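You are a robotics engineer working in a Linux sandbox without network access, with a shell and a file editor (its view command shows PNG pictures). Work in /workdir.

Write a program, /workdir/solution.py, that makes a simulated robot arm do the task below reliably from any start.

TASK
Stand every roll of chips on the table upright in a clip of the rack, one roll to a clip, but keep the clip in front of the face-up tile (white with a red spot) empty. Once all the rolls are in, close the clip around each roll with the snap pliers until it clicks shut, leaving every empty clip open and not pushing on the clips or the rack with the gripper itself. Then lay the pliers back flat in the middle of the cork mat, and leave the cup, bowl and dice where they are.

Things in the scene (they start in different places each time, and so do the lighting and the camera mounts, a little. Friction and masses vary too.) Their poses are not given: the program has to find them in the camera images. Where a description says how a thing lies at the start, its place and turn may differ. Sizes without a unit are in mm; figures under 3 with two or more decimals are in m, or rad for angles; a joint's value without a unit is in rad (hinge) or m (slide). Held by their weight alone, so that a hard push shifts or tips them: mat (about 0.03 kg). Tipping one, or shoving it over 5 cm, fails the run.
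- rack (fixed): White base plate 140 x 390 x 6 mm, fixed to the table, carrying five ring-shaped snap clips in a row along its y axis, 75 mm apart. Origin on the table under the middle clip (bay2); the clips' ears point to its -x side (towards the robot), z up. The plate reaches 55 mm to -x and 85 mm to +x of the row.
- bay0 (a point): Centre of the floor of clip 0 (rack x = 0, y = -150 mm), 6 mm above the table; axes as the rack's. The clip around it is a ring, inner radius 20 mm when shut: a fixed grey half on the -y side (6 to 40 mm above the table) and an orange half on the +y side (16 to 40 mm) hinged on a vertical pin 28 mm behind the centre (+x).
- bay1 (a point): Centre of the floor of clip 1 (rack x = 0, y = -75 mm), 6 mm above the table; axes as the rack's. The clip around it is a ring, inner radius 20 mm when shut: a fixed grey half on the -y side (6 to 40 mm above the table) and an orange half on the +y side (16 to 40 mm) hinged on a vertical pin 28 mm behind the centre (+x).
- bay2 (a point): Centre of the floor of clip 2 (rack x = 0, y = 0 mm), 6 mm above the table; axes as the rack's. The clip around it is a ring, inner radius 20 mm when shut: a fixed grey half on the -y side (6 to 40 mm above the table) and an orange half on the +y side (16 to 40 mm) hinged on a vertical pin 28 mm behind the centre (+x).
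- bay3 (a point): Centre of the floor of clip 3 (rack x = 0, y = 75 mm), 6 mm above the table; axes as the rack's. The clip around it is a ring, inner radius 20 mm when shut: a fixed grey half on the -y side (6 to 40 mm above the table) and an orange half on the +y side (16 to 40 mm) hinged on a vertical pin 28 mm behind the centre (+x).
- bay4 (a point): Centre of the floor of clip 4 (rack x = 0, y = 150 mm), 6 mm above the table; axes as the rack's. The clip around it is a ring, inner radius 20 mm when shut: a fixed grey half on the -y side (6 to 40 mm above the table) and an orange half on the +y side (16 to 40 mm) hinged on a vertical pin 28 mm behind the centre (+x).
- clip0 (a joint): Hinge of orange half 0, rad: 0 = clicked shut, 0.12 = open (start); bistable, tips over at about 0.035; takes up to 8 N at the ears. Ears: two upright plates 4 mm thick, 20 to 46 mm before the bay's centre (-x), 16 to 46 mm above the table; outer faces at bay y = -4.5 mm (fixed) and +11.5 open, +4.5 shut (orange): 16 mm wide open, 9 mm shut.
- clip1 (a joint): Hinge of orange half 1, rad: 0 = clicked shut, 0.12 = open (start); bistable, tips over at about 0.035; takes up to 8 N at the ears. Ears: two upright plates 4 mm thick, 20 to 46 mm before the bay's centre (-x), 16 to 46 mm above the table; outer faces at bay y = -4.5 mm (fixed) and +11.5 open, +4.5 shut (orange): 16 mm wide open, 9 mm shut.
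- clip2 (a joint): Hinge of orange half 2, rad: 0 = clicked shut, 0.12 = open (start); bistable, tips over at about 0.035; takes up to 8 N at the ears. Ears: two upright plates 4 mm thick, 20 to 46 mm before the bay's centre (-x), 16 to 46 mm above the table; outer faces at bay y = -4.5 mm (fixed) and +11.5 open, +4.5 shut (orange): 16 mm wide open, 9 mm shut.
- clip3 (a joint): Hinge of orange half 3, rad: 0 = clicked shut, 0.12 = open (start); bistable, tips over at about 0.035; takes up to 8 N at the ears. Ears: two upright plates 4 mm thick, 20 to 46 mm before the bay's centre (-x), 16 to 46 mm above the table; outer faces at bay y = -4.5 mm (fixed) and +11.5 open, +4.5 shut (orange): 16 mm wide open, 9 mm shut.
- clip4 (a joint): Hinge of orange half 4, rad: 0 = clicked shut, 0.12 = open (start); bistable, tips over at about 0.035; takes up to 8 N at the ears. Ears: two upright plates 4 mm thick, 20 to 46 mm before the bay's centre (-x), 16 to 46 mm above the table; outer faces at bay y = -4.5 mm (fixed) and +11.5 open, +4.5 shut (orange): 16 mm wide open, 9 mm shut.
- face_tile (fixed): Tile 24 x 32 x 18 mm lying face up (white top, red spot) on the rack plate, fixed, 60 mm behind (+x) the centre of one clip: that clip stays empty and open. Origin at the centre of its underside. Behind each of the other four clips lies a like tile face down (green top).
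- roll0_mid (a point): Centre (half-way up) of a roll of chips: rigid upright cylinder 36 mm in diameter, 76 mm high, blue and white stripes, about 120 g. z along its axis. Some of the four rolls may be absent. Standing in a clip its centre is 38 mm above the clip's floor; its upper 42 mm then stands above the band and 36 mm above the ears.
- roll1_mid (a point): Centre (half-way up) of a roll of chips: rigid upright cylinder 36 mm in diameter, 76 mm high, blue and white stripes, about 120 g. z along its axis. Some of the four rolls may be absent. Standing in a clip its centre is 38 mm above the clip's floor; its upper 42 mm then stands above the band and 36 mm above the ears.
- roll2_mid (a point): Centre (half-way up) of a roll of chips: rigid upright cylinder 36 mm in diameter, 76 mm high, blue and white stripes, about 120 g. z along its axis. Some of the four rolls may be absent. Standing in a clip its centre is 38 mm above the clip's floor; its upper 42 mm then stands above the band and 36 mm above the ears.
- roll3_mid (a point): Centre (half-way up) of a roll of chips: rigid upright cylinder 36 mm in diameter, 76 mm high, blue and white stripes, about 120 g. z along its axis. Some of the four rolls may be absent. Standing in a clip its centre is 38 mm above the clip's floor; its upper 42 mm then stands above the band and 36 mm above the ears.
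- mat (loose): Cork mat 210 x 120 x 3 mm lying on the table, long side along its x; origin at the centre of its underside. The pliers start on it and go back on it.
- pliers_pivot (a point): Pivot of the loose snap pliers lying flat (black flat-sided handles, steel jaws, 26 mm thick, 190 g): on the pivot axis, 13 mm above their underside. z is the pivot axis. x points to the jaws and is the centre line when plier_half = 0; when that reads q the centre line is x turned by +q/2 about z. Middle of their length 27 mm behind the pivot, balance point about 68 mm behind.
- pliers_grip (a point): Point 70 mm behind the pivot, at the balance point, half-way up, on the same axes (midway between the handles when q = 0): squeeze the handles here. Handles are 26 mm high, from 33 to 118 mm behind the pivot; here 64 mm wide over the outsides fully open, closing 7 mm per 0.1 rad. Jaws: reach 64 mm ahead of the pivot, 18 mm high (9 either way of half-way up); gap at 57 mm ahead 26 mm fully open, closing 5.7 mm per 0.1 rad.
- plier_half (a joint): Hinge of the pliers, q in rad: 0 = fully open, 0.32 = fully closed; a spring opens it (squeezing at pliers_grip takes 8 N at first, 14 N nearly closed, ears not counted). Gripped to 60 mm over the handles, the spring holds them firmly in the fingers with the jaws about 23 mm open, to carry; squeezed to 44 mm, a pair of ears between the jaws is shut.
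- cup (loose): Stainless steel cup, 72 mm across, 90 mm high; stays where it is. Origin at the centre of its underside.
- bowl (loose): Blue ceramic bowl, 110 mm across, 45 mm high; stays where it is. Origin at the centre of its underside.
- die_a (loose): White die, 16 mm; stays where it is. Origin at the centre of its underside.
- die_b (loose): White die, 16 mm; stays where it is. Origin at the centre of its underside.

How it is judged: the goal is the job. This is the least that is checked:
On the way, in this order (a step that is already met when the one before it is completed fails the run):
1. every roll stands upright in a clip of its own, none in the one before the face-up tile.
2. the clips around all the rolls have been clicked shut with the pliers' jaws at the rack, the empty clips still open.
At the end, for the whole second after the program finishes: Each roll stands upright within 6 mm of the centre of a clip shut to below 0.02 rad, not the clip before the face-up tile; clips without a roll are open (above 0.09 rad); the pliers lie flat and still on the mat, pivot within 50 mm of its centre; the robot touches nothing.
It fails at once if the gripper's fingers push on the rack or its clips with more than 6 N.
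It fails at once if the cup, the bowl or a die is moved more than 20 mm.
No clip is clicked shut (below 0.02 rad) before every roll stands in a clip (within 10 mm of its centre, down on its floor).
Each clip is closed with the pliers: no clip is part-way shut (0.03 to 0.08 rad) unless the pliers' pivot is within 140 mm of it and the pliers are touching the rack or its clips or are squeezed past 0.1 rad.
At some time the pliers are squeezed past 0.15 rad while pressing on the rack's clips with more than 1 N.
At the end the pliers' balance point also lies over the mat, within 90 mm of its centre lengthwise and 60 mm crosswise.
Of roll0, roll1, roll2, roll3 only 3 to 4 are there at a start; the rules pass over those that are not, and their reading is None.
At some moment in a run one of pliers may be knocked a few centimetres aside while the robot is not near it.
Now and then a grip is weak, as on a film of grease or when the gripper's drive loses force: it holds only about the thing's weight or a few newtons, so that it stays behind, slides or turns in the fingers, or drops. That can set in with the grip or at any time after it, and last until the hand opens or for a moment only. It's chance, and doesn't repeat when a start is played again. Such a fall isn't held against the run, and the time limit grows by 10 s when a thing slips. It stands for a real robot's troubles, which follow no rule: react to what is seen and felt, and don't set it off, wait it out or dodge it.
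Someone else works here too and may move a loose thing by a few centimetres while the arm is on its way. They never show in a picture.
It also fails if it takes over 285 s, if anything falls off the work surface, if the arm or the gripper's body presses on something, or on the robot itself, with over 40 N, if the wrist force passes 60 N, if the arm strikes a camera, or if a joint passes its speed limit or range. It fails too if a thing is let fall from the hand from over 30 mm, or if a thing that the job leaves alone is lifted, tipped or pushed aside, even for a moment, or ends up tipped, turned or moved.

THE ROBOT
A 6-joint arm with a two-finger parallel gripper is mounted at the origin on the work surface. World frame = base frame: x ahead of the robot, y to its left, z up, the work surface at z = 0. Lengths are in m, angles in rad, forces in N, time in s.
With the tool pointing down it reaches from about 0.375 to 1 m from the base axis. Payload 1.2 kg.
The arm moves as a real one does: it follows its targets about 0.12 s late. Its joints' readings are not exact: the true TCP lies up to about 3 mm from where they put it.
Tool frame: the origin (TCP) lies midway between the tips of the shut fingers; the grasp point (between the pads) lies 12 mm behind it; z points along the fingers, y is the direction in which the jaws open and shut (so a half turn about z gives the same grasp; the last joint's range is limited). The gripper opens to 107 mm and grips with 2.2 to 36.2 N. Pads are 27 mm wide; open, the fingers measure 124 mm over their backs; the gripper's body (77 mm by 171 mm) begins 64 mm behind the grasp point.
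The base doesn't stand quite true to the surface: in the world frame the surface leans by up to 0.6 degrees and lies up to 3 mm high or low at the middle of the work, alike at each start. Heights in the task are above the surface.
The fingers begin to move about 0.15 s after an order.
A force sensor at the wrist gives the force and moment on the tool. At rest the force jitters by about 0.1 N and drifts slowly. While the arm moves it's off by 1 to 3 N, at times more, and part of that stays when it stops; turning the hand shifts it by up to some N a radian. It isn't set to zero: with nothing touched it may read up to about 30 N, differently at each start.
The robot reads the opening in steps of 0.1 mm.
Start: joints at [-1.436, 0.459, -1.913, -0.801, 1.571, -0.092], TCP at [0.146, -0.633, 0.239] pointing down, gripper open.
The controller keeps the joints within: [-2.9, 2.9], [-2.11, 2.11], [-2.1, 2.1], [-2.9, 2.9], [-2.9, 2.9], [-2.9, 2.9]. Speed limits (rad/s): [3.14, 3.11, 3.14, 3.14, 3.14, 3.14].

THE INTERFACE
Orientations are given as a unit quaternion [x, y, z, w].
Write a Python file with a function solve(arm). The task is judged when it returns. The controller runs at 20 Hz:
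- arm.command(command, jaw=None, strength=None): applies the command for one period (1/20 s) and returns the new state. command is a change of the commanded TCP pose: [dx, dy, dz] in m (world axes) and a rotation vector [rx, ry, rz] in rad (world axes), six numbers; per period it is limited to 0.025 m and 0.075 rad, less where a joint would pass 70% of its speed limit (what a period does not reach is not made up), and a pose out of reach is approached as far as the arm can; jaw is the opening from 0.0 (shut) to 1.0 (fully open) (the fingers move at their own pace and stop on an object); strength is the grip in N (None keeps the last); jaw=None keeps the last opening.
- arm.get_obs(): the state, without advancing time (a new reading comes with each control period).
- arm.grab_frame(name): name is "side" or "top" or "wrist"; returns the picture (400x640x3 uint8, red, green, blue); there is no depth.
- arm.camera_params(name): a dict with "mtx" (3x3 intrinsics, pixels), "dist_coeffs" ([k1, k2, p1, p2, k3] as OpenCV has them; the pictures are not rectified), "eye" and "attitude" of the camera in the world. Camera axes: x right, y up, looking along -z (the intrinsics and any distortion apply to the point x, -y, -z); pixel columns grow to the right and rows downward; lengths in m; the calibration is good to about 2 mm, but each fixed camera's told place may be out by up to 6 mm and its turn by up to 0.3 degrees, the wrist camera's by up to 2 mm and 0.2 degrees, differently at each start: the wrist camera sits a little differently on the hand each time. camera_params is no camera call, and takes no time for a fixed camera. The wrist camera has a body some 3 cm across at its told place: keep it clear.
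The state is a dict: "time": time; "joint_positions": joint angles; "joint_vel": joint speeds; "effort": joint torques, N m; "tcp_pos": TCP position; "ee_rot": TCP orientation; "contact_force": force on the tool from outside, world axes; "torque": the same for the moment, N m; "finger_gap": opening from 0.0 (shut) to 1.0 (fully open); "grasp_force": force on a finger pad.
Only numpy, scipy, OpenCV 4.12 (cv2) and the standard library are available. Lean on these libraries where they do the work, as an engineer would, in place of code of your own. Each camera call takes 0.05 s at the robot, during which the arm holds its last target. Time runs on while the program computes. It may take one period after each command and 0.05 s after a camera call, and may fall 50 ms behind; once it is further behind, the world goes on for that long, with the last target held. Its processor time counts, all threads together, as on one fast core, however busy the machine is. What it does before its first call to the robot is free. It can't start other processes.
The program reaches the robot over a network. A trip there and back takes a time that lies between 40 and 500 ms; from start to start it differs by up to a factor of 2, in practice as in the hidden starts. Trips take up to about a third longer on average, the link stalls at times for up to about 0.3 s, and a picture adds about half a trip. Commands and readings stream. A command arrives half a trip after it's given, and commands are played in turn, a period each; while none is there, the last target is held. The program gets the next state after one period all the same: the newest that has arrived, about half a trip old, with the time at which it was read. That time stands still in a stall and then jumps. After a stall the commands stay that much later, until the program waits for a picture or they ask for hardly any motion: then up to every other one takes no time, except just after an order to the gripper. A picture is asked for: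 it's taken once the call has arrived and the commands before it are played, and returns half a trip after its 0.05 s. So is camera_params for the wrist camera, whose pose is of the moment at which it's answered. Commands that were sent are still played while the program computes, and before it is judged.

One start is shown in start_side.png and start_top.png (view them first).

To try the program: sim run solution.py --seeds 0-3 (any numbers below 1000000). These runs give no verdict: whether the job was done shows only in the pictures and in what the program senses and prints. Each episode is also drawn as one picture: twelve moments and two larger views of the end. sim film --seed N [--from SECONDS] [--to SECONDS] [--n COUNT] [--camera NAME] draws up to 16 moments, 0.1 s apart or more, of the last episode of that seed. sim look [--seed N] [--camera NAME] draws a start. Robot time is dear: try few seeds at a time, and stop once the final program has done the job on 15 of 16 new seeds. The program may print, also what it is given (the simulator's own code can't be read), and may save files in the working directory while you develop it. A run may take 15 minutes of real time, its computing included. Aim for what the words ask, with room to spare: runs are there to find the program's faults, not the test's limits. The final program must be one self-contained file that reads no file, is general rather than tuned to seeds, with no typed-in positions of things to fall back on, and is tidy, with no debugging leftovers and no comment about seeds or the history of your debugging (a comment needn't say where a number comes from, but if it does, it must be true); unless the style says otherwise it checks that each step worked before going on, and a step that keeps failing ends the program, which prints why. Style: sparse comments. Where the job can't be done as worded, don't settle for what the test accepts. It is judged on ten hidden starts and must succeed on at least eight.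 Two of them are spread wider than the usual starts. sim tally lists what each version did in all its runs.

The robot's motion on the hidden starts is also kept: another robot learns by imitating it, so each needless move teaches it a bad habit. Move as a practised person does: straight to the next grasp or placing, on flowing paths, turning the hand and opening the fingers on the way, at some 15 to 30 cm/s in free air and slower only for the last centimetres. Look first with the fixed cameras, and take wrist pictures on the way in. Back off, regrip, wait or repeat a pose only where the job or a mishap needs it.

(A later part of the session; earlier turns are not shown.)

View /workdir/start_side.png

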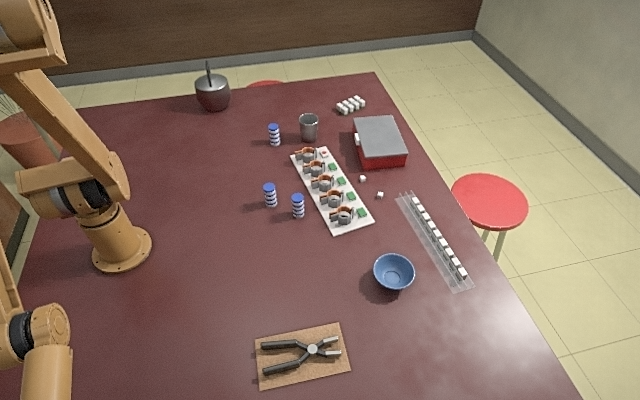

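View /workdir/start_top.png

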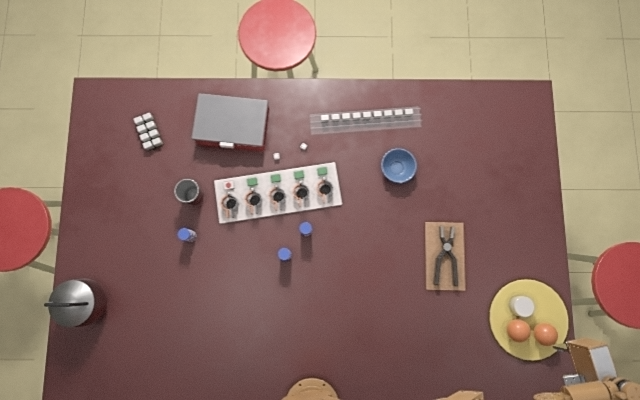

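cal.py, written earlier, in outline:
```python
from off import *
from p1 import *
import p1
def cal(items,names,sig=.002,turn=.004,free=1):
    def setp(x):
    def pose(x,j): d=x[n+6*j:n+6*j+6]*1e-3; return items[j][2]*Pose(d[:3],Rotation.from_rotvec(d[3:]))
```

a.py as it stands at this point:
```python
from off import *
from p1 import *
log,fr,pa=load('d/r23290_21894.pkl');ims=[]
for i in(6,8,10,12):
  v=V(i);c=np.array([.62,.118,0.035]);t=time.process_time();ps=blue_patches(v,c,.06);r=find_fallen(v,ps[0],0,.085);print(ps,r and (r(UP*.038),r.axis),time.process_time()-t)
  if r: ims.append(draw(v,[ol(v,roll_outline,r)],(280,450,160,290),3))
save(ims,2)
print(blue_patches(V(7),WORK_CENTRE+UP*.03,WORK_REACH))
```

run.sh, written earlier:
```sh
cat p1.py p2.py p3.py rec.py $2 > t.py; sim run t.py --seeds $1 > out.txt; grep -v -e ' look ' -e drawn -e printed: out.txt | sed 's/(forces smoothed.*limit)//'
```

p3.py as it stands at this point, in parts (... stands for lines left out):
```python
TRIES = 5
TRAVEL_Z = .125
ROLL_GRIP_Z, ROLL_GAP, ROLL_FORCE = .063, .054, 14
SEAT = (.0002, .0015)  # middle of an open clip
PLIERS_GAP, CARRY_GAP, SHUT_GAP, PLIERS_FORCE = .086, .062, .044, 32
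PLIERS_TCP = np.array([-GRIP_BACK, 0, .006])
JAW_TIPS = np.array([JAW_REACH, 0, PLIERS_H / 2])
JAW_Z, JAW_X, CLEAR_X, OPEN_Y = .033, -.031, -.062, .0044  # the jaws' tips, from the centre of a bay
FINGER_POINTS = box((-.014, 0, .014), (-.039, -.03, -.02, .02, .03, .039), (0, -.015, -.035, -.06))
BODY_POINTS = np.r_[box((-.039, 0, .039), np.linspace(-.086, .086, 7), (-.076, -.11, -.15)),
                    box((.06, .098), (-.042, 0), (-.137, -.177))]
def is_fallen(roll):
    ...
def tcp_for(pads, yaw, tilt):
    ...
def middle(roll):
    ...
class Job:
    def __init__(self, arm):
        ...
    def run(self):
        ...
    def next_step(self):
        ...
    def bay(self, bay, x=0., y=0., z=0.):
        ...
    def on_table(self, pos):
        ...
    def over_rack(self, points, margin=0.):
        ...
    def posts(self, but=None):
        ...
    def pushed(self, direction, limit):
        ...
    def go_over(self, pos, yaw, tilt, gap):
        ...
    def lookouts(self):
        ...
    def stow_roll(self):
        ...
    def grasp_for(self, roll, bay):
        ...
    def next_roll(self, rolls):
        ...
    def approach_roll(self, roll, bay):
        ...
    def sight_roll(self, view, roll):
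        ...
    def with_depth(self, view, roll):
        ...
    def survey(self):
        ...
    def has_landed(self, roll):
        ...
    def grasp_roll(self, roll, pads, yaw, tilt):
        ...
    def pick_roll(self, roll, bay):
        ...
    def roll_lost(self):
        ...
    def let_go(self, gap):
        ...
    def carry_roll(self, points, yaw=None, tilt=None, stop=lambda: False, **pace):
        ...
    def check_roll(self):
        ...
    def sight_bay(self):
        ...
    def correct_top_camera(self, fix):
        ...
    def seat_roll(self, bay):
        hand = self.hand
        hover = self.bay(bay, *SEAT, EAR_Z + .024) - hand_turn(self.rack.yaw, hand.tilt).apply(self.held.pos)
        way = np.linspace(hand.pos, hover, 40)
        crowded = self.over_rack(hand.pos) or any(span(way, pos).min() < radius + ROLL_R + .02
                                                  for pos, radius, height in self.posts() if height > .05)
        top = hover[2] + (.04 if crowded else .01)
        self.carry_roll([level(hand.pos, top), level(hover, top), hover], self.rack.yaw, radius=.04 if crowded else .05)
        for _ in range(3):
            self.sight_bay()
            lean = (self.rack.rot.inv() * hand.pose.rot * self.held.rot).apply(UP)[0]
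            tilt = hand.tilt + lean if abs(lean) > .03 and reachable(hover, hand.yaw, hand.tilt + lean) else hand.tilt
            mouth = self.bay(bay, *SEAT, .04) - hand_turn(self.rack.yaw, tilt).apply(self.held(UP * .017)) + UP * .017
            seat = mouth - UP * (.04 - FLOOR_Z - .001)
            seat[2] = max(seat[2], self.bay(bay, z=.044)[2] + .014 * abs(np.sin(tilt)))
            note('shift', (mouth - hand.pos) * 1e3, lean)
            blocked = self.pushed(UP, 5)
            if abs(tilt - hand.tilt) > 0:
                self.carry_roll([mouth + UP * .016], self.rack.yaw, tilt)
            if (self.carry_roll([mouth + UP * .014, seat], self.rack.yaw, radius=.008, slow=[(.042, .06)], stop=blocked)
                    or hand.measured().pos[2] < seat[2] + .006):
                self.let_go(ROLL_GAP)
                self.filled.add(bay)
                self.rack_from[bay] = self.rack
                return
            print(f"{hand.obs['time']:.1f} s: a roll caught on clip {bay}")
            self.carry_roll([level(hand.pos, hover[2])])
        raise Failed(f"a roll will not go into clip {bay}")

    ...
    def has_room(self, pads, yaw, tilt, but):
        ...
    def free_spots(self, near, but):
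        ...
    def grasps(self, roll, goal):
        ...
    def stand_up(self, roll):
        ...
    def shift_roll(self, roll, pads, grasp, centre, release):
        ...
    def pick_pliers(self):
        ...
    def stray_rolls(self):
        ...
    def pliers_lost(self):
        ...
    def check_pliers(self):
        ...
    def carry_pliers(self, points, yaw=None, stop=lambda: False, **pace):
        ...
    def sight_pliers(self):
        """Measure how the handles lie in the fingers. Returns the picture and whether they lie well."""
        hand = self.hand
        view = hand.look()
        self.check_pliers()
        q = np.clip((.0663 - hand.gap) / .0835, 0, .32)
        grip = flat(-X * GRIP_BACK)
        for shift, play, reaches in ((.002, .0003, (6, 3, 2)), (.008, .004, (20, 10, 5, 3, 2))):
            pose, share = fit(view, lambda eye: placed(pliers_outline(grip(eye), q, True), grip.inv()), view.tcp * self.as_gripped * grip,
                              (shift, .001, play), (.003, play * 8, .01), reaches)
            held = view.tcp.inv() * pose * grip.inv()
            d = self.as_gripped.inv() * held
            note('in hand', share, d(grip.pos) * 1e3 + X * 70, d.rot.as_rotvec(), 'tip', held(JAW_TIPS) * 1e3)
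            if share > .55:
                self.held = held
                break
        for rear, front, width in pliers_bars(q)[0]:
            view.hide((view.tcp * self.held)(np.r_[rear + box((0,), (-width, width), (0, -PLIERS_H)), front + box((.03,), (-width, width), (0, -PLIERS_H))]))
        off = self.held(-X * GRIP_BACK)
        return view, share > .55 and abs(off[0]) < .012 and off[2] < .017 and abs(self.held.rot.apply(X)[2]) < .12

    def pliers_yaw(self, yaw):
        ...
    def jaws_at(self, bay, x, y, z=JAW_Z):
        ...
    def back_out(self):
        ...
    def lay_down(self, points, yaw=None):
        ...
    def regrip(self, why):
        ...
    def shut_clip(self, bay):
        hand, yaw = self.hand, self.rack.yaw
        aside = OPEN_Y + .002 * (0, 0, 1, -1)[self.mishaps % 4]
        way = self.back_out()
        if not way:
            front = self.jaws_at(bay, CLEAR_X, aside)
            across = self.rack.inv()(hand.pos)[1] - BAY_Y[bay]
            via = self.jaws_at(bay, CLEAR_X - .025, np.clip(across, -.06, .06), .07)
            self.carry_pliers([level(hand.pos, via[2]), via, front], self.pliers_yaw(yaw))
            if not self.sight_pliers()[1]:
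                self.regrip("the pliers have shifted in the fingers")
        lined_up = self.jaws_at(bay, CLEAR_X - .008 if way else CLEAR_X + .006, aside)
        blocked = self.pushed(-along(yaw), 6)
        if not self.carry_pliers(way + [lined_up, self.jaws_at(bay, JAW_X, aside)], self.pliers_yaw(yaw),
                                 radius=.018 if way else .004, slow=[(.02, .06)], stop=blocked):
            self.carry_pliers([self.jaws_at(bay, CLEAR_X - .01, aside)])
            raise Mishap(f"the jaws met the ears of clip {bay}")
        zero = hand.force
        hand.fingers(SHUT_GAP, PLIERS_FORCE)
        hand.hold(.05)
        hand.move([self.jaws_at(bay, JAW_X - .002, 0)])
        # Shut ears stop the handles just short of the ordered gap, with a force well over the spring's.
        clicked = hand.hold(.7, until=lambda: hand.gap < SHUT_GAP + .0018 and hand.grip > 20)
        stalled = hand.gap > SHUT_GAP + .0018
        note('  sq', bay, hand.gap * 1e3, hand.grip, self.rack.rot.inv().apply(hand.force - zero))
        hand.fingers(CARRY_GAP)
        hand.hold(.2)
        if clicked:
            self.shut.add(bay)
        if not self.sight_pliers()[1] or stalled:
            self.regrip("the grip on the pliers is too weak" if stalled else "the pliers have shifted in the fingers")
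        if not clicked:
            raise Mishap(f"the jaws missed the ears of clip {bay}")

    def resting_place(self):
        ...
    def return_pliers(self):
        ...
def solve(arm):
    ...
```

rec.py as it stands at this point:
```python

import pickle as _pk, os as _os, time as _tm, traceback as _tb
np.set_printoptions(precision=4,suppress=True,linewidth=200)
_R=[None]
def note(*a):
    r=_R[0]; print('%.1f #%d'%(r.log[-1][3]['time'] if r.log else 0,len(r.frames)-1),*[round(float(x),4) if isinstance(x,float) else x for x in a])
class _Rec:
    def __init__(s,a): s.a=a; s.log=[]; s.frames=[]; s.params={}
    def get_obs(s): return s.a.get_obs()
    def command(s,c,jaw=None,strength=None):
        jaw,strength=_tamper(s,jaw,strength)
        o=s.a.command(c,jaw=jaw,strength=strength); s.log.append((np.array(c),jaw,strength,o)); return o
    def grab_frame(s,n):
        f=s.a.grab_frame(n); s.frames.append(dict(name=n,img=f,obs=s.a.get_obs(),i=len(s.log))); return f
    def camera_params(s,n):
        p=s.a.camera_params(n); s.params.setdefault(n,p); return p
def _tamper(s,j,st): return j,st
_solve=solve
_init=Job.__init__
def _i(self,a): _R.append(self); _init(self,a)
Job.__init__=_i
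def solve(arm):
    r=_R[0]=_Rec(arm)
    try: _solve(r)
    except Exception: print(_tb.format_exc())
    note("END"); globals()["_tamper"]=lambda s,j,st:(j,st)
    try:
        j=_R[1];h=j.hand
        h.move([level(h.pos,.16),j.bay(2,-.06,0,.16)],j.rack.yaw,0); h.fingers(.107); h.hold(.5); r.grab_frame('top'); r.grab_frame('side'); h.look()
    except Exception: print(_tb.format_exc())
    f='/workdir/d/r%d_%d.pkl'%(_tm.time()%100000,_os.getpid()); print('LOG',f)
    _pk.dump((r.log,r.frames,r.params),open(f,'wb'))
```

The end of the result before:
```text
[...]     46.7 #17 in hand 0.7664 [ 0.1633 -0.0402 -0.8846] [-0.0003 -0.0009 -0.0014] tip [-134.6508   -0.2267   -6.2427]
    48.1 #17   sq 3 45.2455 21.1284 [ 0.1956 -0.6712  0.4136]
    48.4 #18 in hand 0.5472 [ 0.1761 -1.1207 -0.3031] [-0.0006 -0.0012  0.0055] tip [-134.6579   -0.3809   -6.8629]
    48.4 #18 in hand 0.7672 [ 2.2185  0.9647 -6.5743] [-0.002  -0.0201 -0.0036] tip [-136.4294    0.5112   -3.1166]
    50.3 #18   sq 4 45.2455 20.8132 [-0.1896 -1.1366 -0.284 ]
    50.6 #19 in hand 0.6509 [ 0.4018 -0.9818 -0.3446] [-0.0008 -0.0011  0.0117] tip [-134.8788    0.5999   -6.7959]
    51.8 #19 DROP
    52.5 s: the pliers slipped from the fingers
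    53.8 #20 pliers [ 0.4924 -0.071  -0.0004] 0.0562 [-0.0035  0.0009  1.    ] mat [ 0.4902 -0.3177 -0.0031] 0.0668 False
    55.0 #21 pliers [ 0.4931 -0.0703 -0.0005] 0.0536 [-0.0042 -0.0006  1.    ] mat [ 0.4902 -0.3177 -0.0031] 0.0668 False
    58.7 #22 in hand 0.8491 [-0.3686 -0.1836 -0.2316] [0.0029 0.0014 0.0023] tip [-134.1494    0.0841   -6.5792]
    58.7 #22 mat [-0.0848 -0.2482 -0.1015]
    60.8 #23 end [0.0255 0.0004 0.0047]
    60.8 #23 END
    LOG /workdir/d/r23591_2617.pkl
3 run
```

```bash
cd /workdir; cat > a.py <<'E'
from cal import *
import glob
p1.HB,p1.HYB,p1.HF,p1.HYF,p1.HW,p1.HT=.116,.03,.0336,.0234,.009,.028
def bars(q):
    h=[]
    for side in(1,-1):
        sw=about(UP,side*q/2);h.append((*sw.apply([[-p1.HB,side*p1.HYB,.026],[-p1.HF,side*p1.HYF,.026]]),p1.HW))
    return h
def outl(eye,q):
    parts=[]
    for rear,front,width in bars(q):
        bar=flat(rear,np.arctan2(*(front-rear)[1::-1]));sides=(-width/2,width/2)
        rows=slab(bar.inv()(eye),(0,span(rear,front)),sides,0,p1.HT,ANY,(24,8));parts.append(placed(np.r_[rows,line(Y*sides[0],Y*sides[1],-X,ANY,8)],bar))
    return np.vstack(parts)
it=[]
for f in ['d/r23186_15548.pkl','d/r23184_15549.pkl','d/r23185_15556.pkl','d/r23589_2614.pkl','d/r23598_2615.pkl','d/r23591_2617.pkl']:
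    log,fr,pa=load(f);ii=[i for i in range(len(fr)) if fr[i]['name']=='wrist' and abs(fr[i]['obs']['finger_gap']*107-62)<.5 and fr[i]['obs']['grasp_force']>5]
    for i in (ii[0],ii[1],ii[-2]):
        v=V(i);g=P(fr[i]['obs'])*Pose(np.array([-.0705,0,.006]),about(Y,np.pi));fo=lambda e:outl(e,.051)
        r,s=fit(v,fo,g,(.003,.002,1e-4),(.001,.001,.02),(8,4,2));it.append((v,fo,r,.0003))
print(np.round([fit(v,f,r,(.002,.001,.0003),(.003,.002,.01),(3,2))[1] for v,f,r,_ in it],2))
r=cal(it,'HT,HYB,HF,HYF,HW'.split(','),turn=.001)
print(np.round([fit(v,f,r,(.002,.001,.0003),(.003,.002,.01),(3,2))[1] for v,f,r,_ in it],2))
save([draw(it[j][0],[ol(it[j][0],it[j][1],r[j])],(280,470,160,360),3) for j in (0,1,4,13,16,17)],3)
E
python3 a.py | grep -v '^\[ 0.[45]'
```

View /workdir/v.png

```text
[0.8  0.79 0.79 0.7  0.66 0.74 0.83 0.76 0.72 0.78 0.78 0.75 0.76 0.59 0.54 0.8  0.74 0.71]
{'HT': 28.43, 'HYB': 29.52, 'HF': 33.88, 'HYF': 23.15, 'HW': 8.8} 0.3526409457782226
[0.4807 0.2313 0.0192] 0.3837846907594892 [ 0.0007 -0.0013  1.    ]
[0.4989 0.0129 0.0186] 0.04310434109022735 [ 0.0009 -0.      1.    ]
[0.5282 0.0138 0.0175] 0.05398249489421158 [ 0.0009 -0.0019  1.    ]
[0.5217 0.1621 0.0193] 0.04959949106710124 [0.0008 0.0001 1.    ]
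[0.5387 0.2699 0.0206] 0.03708373515849247 [ 0.0011 -0.0011  1.    ]
[0.4302 0.1809 0.0195] 0.4406236788112283 [0.001  0.0009 1.    ]
[0.4322 0.0475 0.0196] -0.36615837093177106 [ 0.0013 -0.      1.    ]
[0.4596 0.0338 0.0154] -0.36115353144056456 [0.0008 0.001  1.    ]
[0.5405 0.2445 0.0191] -0.37123537763628656 [ 0.001  -0.0007  1.    ]
[0.5178 0.0165 0.0188] 0.24192914156972795 [ 0.0005 -0.0008  1.    ]
[0.5477 0.02   0.0159] 0.2428121585861127 [ 0.0007 -0.0005  1.    ]
[0.5089 0.1641 0.0237] 0.2561056242776746 [ 0.0009 -0.0009  1.    ]
[0.56 0.8  0.78 0.74 0.76 0.88 0.83 0.79 0.81 0.77 0.78 0.72 0.72 0.54 0.55 0.8  0.73 0.73]
```

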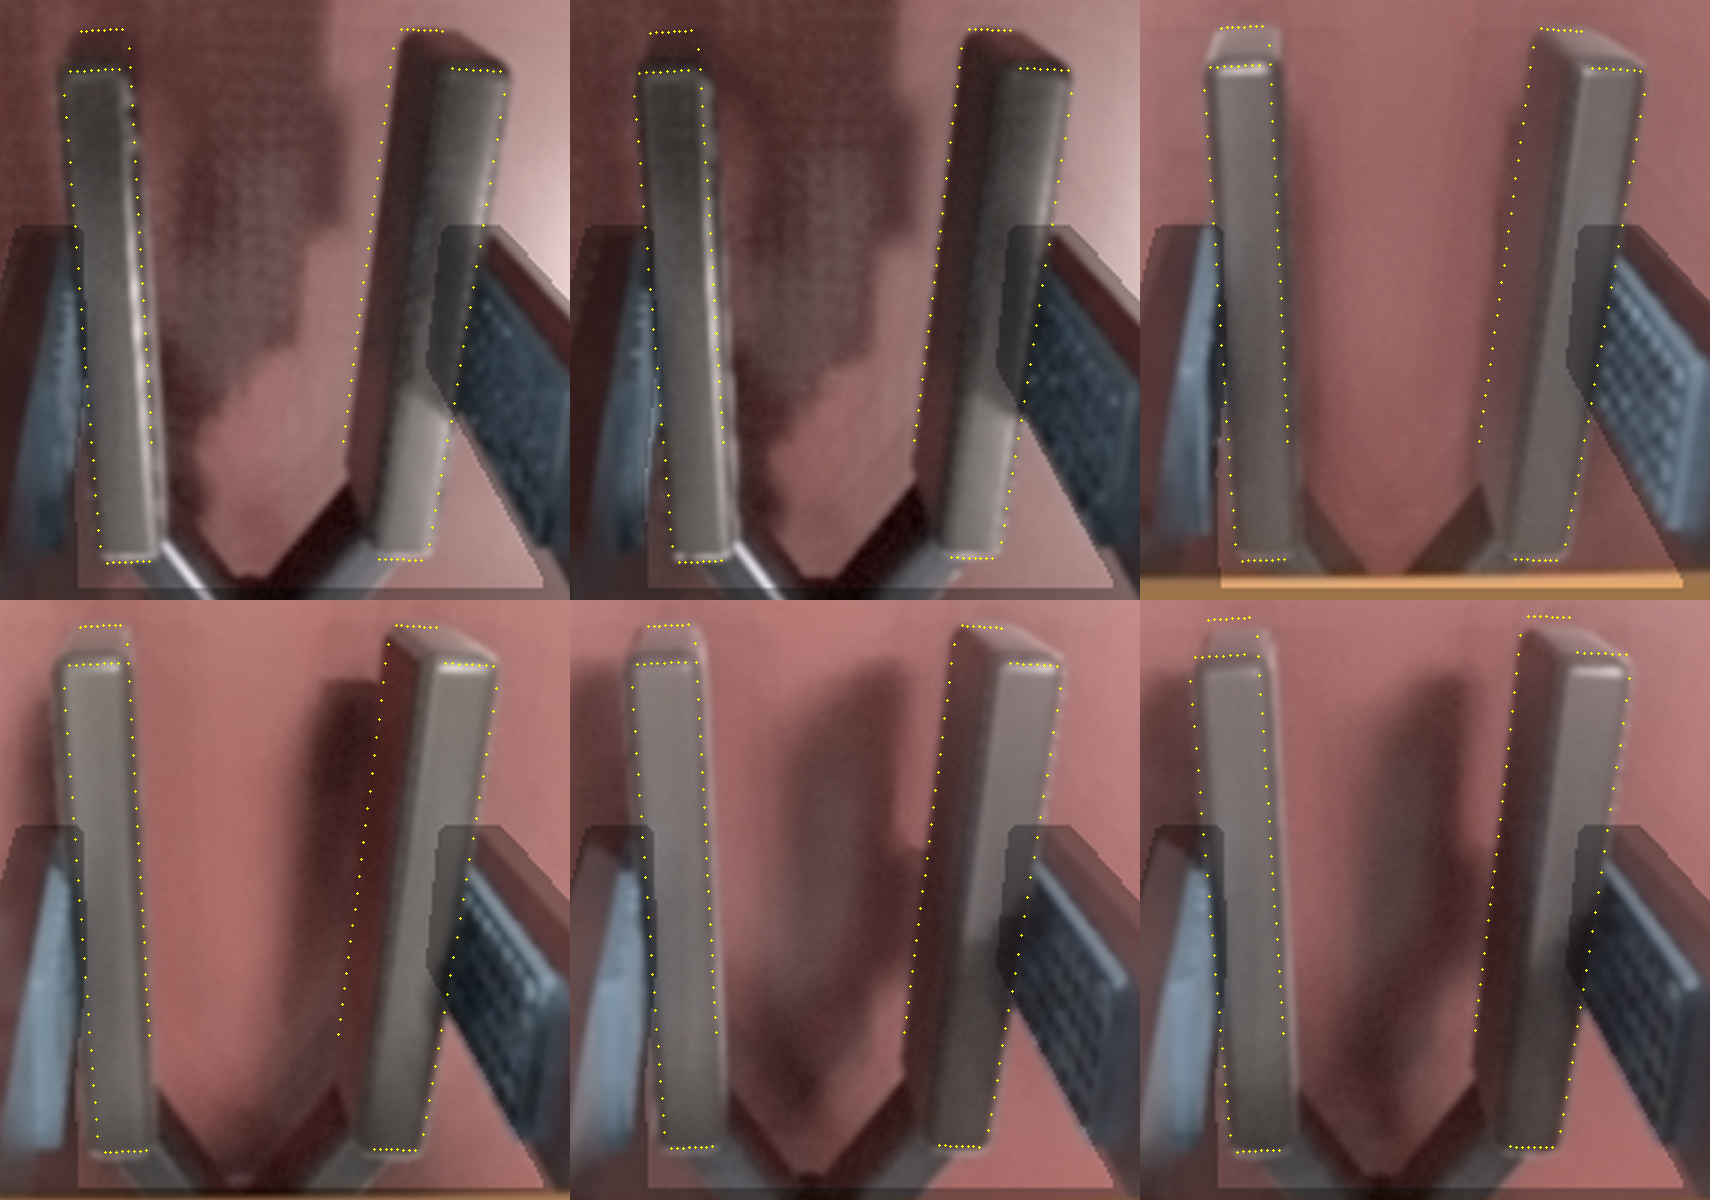

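```bash
cd /workdir; python3 - <<'E'
s=open('a.py').read()
s=s[:s.index("print(np.round")]+'''
for hw in (.009,.0096,.0102):
 for hyb,hyf in ((.03,.0234),(.0305,.0236),(.0297,.0232)):
  for ht in (.025,.028):
    p1.HW,p1.HYB,p1.HYF,p1.HT=hw,hyb,hyf,ht
    o=[fit(v,f,r,(.002,.001,.0003),(.003,.002,.01),(5,3,2)) for v,f,r,_ in it];sh=[x[1] for x in o]
    print(hw,hyb,ht,np.mean(sh).round(2),np.min(sh).round(2),np.round([(a[2].inv()*x[0]).yaw for a,x in zip(it,o)],3).std().round(4))
'''
open('a2.py','w').write(s)
E
python3 a2.py
```

```text
0.009 0.03 0.025 0.64 0.5 0.004
0.009 0.03 0.028 0.72 0.54 0.0019
0.009 0.0305 0.025 0.6 0.46 0.0063
0.009 0.0305 0.028 0.69 0.52 0.0042
0.009 0.0297 0.025 0.68 0.52 0.004
0.009 0.0297 0.028 0.73 0.54 0.0035
0.0096 0.03 0.025 0.65 0.51 0.0037
0.0096 0.03 0.028 0.69 0.54 0.0037
0.0096 0.0305 0.025 0.61 0.45 0.0051
0.0096 0.0305 0.028 0.67 0.52 0.0042
0.0096 0.0297 0.025 0.69 0.51 0.0045
0.0096 0.0297 0.028 0.7 0.54 0.0048
0.0102 0.03 0.025 0.65 0.52 0.0062
0.0102 0.03 0.028 0.65 0.56 0.0045
0.0102 0.0305 0.025 0.61 0.45 0.005
0.0102 0.0305 0.028 0.63 0.49 0.0031
0.0102 0.0297 0.025 0.68 0.54 0.0069
0.0102 0.0297 0.028 0.67 0.54 0.0059
```

```bash
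cd /workdir; python3 - <<'E'
def rep(s,a,b):
    assert a in s,a
    return s.replace(a,b)
s=open('p3.py').read()
s=rep(s,"for shift, play, reaches in ((.002, .0003, (6, 3, 2)), (.008, .004, (20, 10, 5, 3, 2))):","for shift, play, reaches, least in ((.002, .0003, (6, 3, 2), .6 if self.mishaps else .48), (.008, .004, (20, 10, 5, 3, 2), .5)):")
s=rep(s,"            if share > .55:\n                self.held = held","            if share > least:\n                self.held = held")
s=rep(s,"return view, share > .55 and","return view, share > least and")
s=rep(s,"hand.grip > 20)","hand.grip > 18)")
s=rep(s,"*SEAT, EAR_Z + .024)","*SEAT, EAR_Z + .018)")
s=rep(s,"(.04 if crowded else .01)","(.045 if crowded else .006)")
open('p3.py','w').write(s)
s=open('rec.py').read()
a=s.index("        h.move([level(h.pos,.16)");b=s.index("    except Exception: print(_tb.format_exc())\n    f=")
s=s[:a]+'''        if not j.shut: r.grab_frame('top'); r.grab_frame('side')
        else:
            h.move([level(h.pos,.17),j.bay(2,-.01,-.02,.17)],j.rack.yaw,.15); v=h.look(); k=fit(v,lambda e:rack_outline(e,j.spare),j.rack,.003,.005)[0]
            out=[]
            rolls=[k.inv()(x.pos) for x in find_standing(v,k.pos+UP*.006,.22)]
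            for y in BAY_Y:
                sc=[]
                for a in np.arange(-.02,.145,.01):
                    pts=flat([.028,y,0],-a)(box(np.linspace(-.072,-.055,8),[.0025],[EAR_Z])); sc.append((v.colours(v.project(k(pts))[None])[0]@[1,0,-.6]).mean())
                near=[round(float(span(x,Y*y))*1e3,1) for x in rolls if span(x,Y*y)<.03]
                out.append((round(-.02+.01*int(np.argmax(sc)),2),near))
            print('INSPECT spare',j.spare,'total',j.total,out)
'''+s[b:]
open('rec.py','w').write(s)
E
cat > brief.sh <<'E'
grep -e '^seed.*ran' -e peaks -e ' s: ' -e Stopped -e INSPECT -e LOG -e ' end ' -e Error -e 'line ' -e shift_roll -e survey -e fail out.txt | sed 's/(forces smoothed.*limit)//'
E
sh run.sh 30-37 >/dev/null; sh brief.sh
```

```text
seed 30: ran (55.17 s, 1.03 s of it while the program computed)
  peaks : {'wrist_N': 4.45, 'joint_speed': 0.36}
    50.5 #18 end [ 0.0262 -0.0006  0.0022]
    INSPECT spare 2 total 4 [(0.0, [0.5]), (0.0, [1.4]), (0.11, []), (0.0, [1.9]), (0.0, [3.0])]
    LOG /workdir/d/r23779_8034.pkl
seed 31: ran (52.11 s, 1.24 s of it while the program computed)
  peaks : {'wrist_N': 4.8, 'joint_speed': 0.35}; upsets: ['roll0 was moved 18 mm at 5.9 s', 'pliers knocked at 49.7 s']
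    48.1 #18 end [ 0.0257 -0.0001  0.0031]
    INSPECT spare 0 total 4 [(0.13, []), (0.0, [1.1]), (0.0, [2.0]), (0.0, [1.9]), (0.0, [3.6])]
    LOG /workdir/d/r23762_8036.pkl
seed 32: ran (53.23 s, 0.77 s of it while the program computed)
  peaks : {'wrist_N': 3.84, 'joint_speed': 0.4}; upsets: ['pliers knocked at 21.8 s']
    49.4 #18 end [ 0.0256 -0.0001  0.0035]
    INSPECT spare 4 total 4 [(0.01, [0.4]), (0.01, [0.9]), (0.0, [1.6]), (0.0, [2.5]), (0.13, [])]
    LOG /workdir/d/r23770_8035.pkl
seed 33: ran (43.73 s, 1.01 s of it while the program computed)
  peaks : {'wrist_N': 3.94, 'joint_speed': 0.35}; upsets: ['roll0 was moved 18 mm at 5.9 s', 'pliers knocked at 9.8 s']
    40.0 #15 end [ 0.0255 -0.0005  0.004 ]
    INSPECT spare 3 total 3 [(0.13, []), (0.0, [1.1]), (0.0, [1.2]), (0.12, []), (0.0, [2.8])]
    LOG /workdir/d/r23756_8037.pkl
seed 34: ran (72.49 s, 1.68 s of it while the program computed)
  peaks : {'wrist_N': 2.26, 'joint_speed': 0.35}
    12.8 s: a roll is not where it was
    15.7 #5 survey [(array([0.4411, 0.2188, 0.038 ]), np.False_), (array([0.5646, 0.3102, 0.038 ]), np.False_)]
    32.1 #10 survey []
    35.6 #11 survey []
    35.6 s: cannot find a missing roll
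    39.1 #12 survey []
    42.6 #13 survey []
    42.6 s: cannot find a missing roll
    46.1 #14 survey []
    49.6 #15 survey []
    49.6 s: cannot find a missing roll
    53.1 #16 survey []
    56.6 #17 survey []
    56.6 s: cannot find a missing roll
    60.0 #18 survey []
    63.6 #19 survey []
    63.6 s: cannot find a missing roll
    67.1 #20 survey []
    70.6 #21 survey []
    70.6 s: cannot find a missing roll
    Stopped: a step keeps failing: cannot find a missing roll
    LOG /workdir/d/r23821_12162.pkl
seed 35: ran (2.46 s, 0.48 s of it while the program computed)
  peaks : {'wrist_N': 0.02, 'joint_speed': 0.0}
      File "/workdir/t.py", line 1303, in solve
      File "/workdir/t.py", line 1277, in solve
      File "/workdir/t.py", line 724, in run
      File "/workdir/t.py", line 735, in next_step
      File "/workdir/t.py", line 789, in stow_roll
      File "/workdir/t.py", line 821, in next_roll
    ValueError: min() iterable argument is empty
    LOG /workdir/d/r23768_12807.pkl
seed 36: ran (2.72 s, 0.56 s of it while the program computed)
  peaks : {'wrist_N': 0.02, 'joint_speed': 0.0}
      File "/workdir/t.py", line 1303, in solve
      File "/workdir/t.py", line 1277, in solve
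      File "/workdir/t.py", line 724, in run
      File "/workdir/t.py", line 735, in next_step
      File "/workdir/t.py", line 789, in stow_roll
      File "/workdir/t.py", line 821, in next_roll
    ValueError: min() iterable argument is empty
    LOG /workdir/d/r23775_13531.pkl
seed 37: ran (42.91 s, 0.76 s of it while the program computed)
  peaks : {'wrist_N': 3.8, 'joint_speed': 0.37}
    39.0 #15 end [0.0254 0.     0.0031]
    INSPECT spare 4 total 3 [(0.14, []), (0.01, [1.6]), (0.0, [2.2]), (0.01, [2.7]), (0.12, [])]
    LOG /workdir/d/r23815_13674.pkl
```

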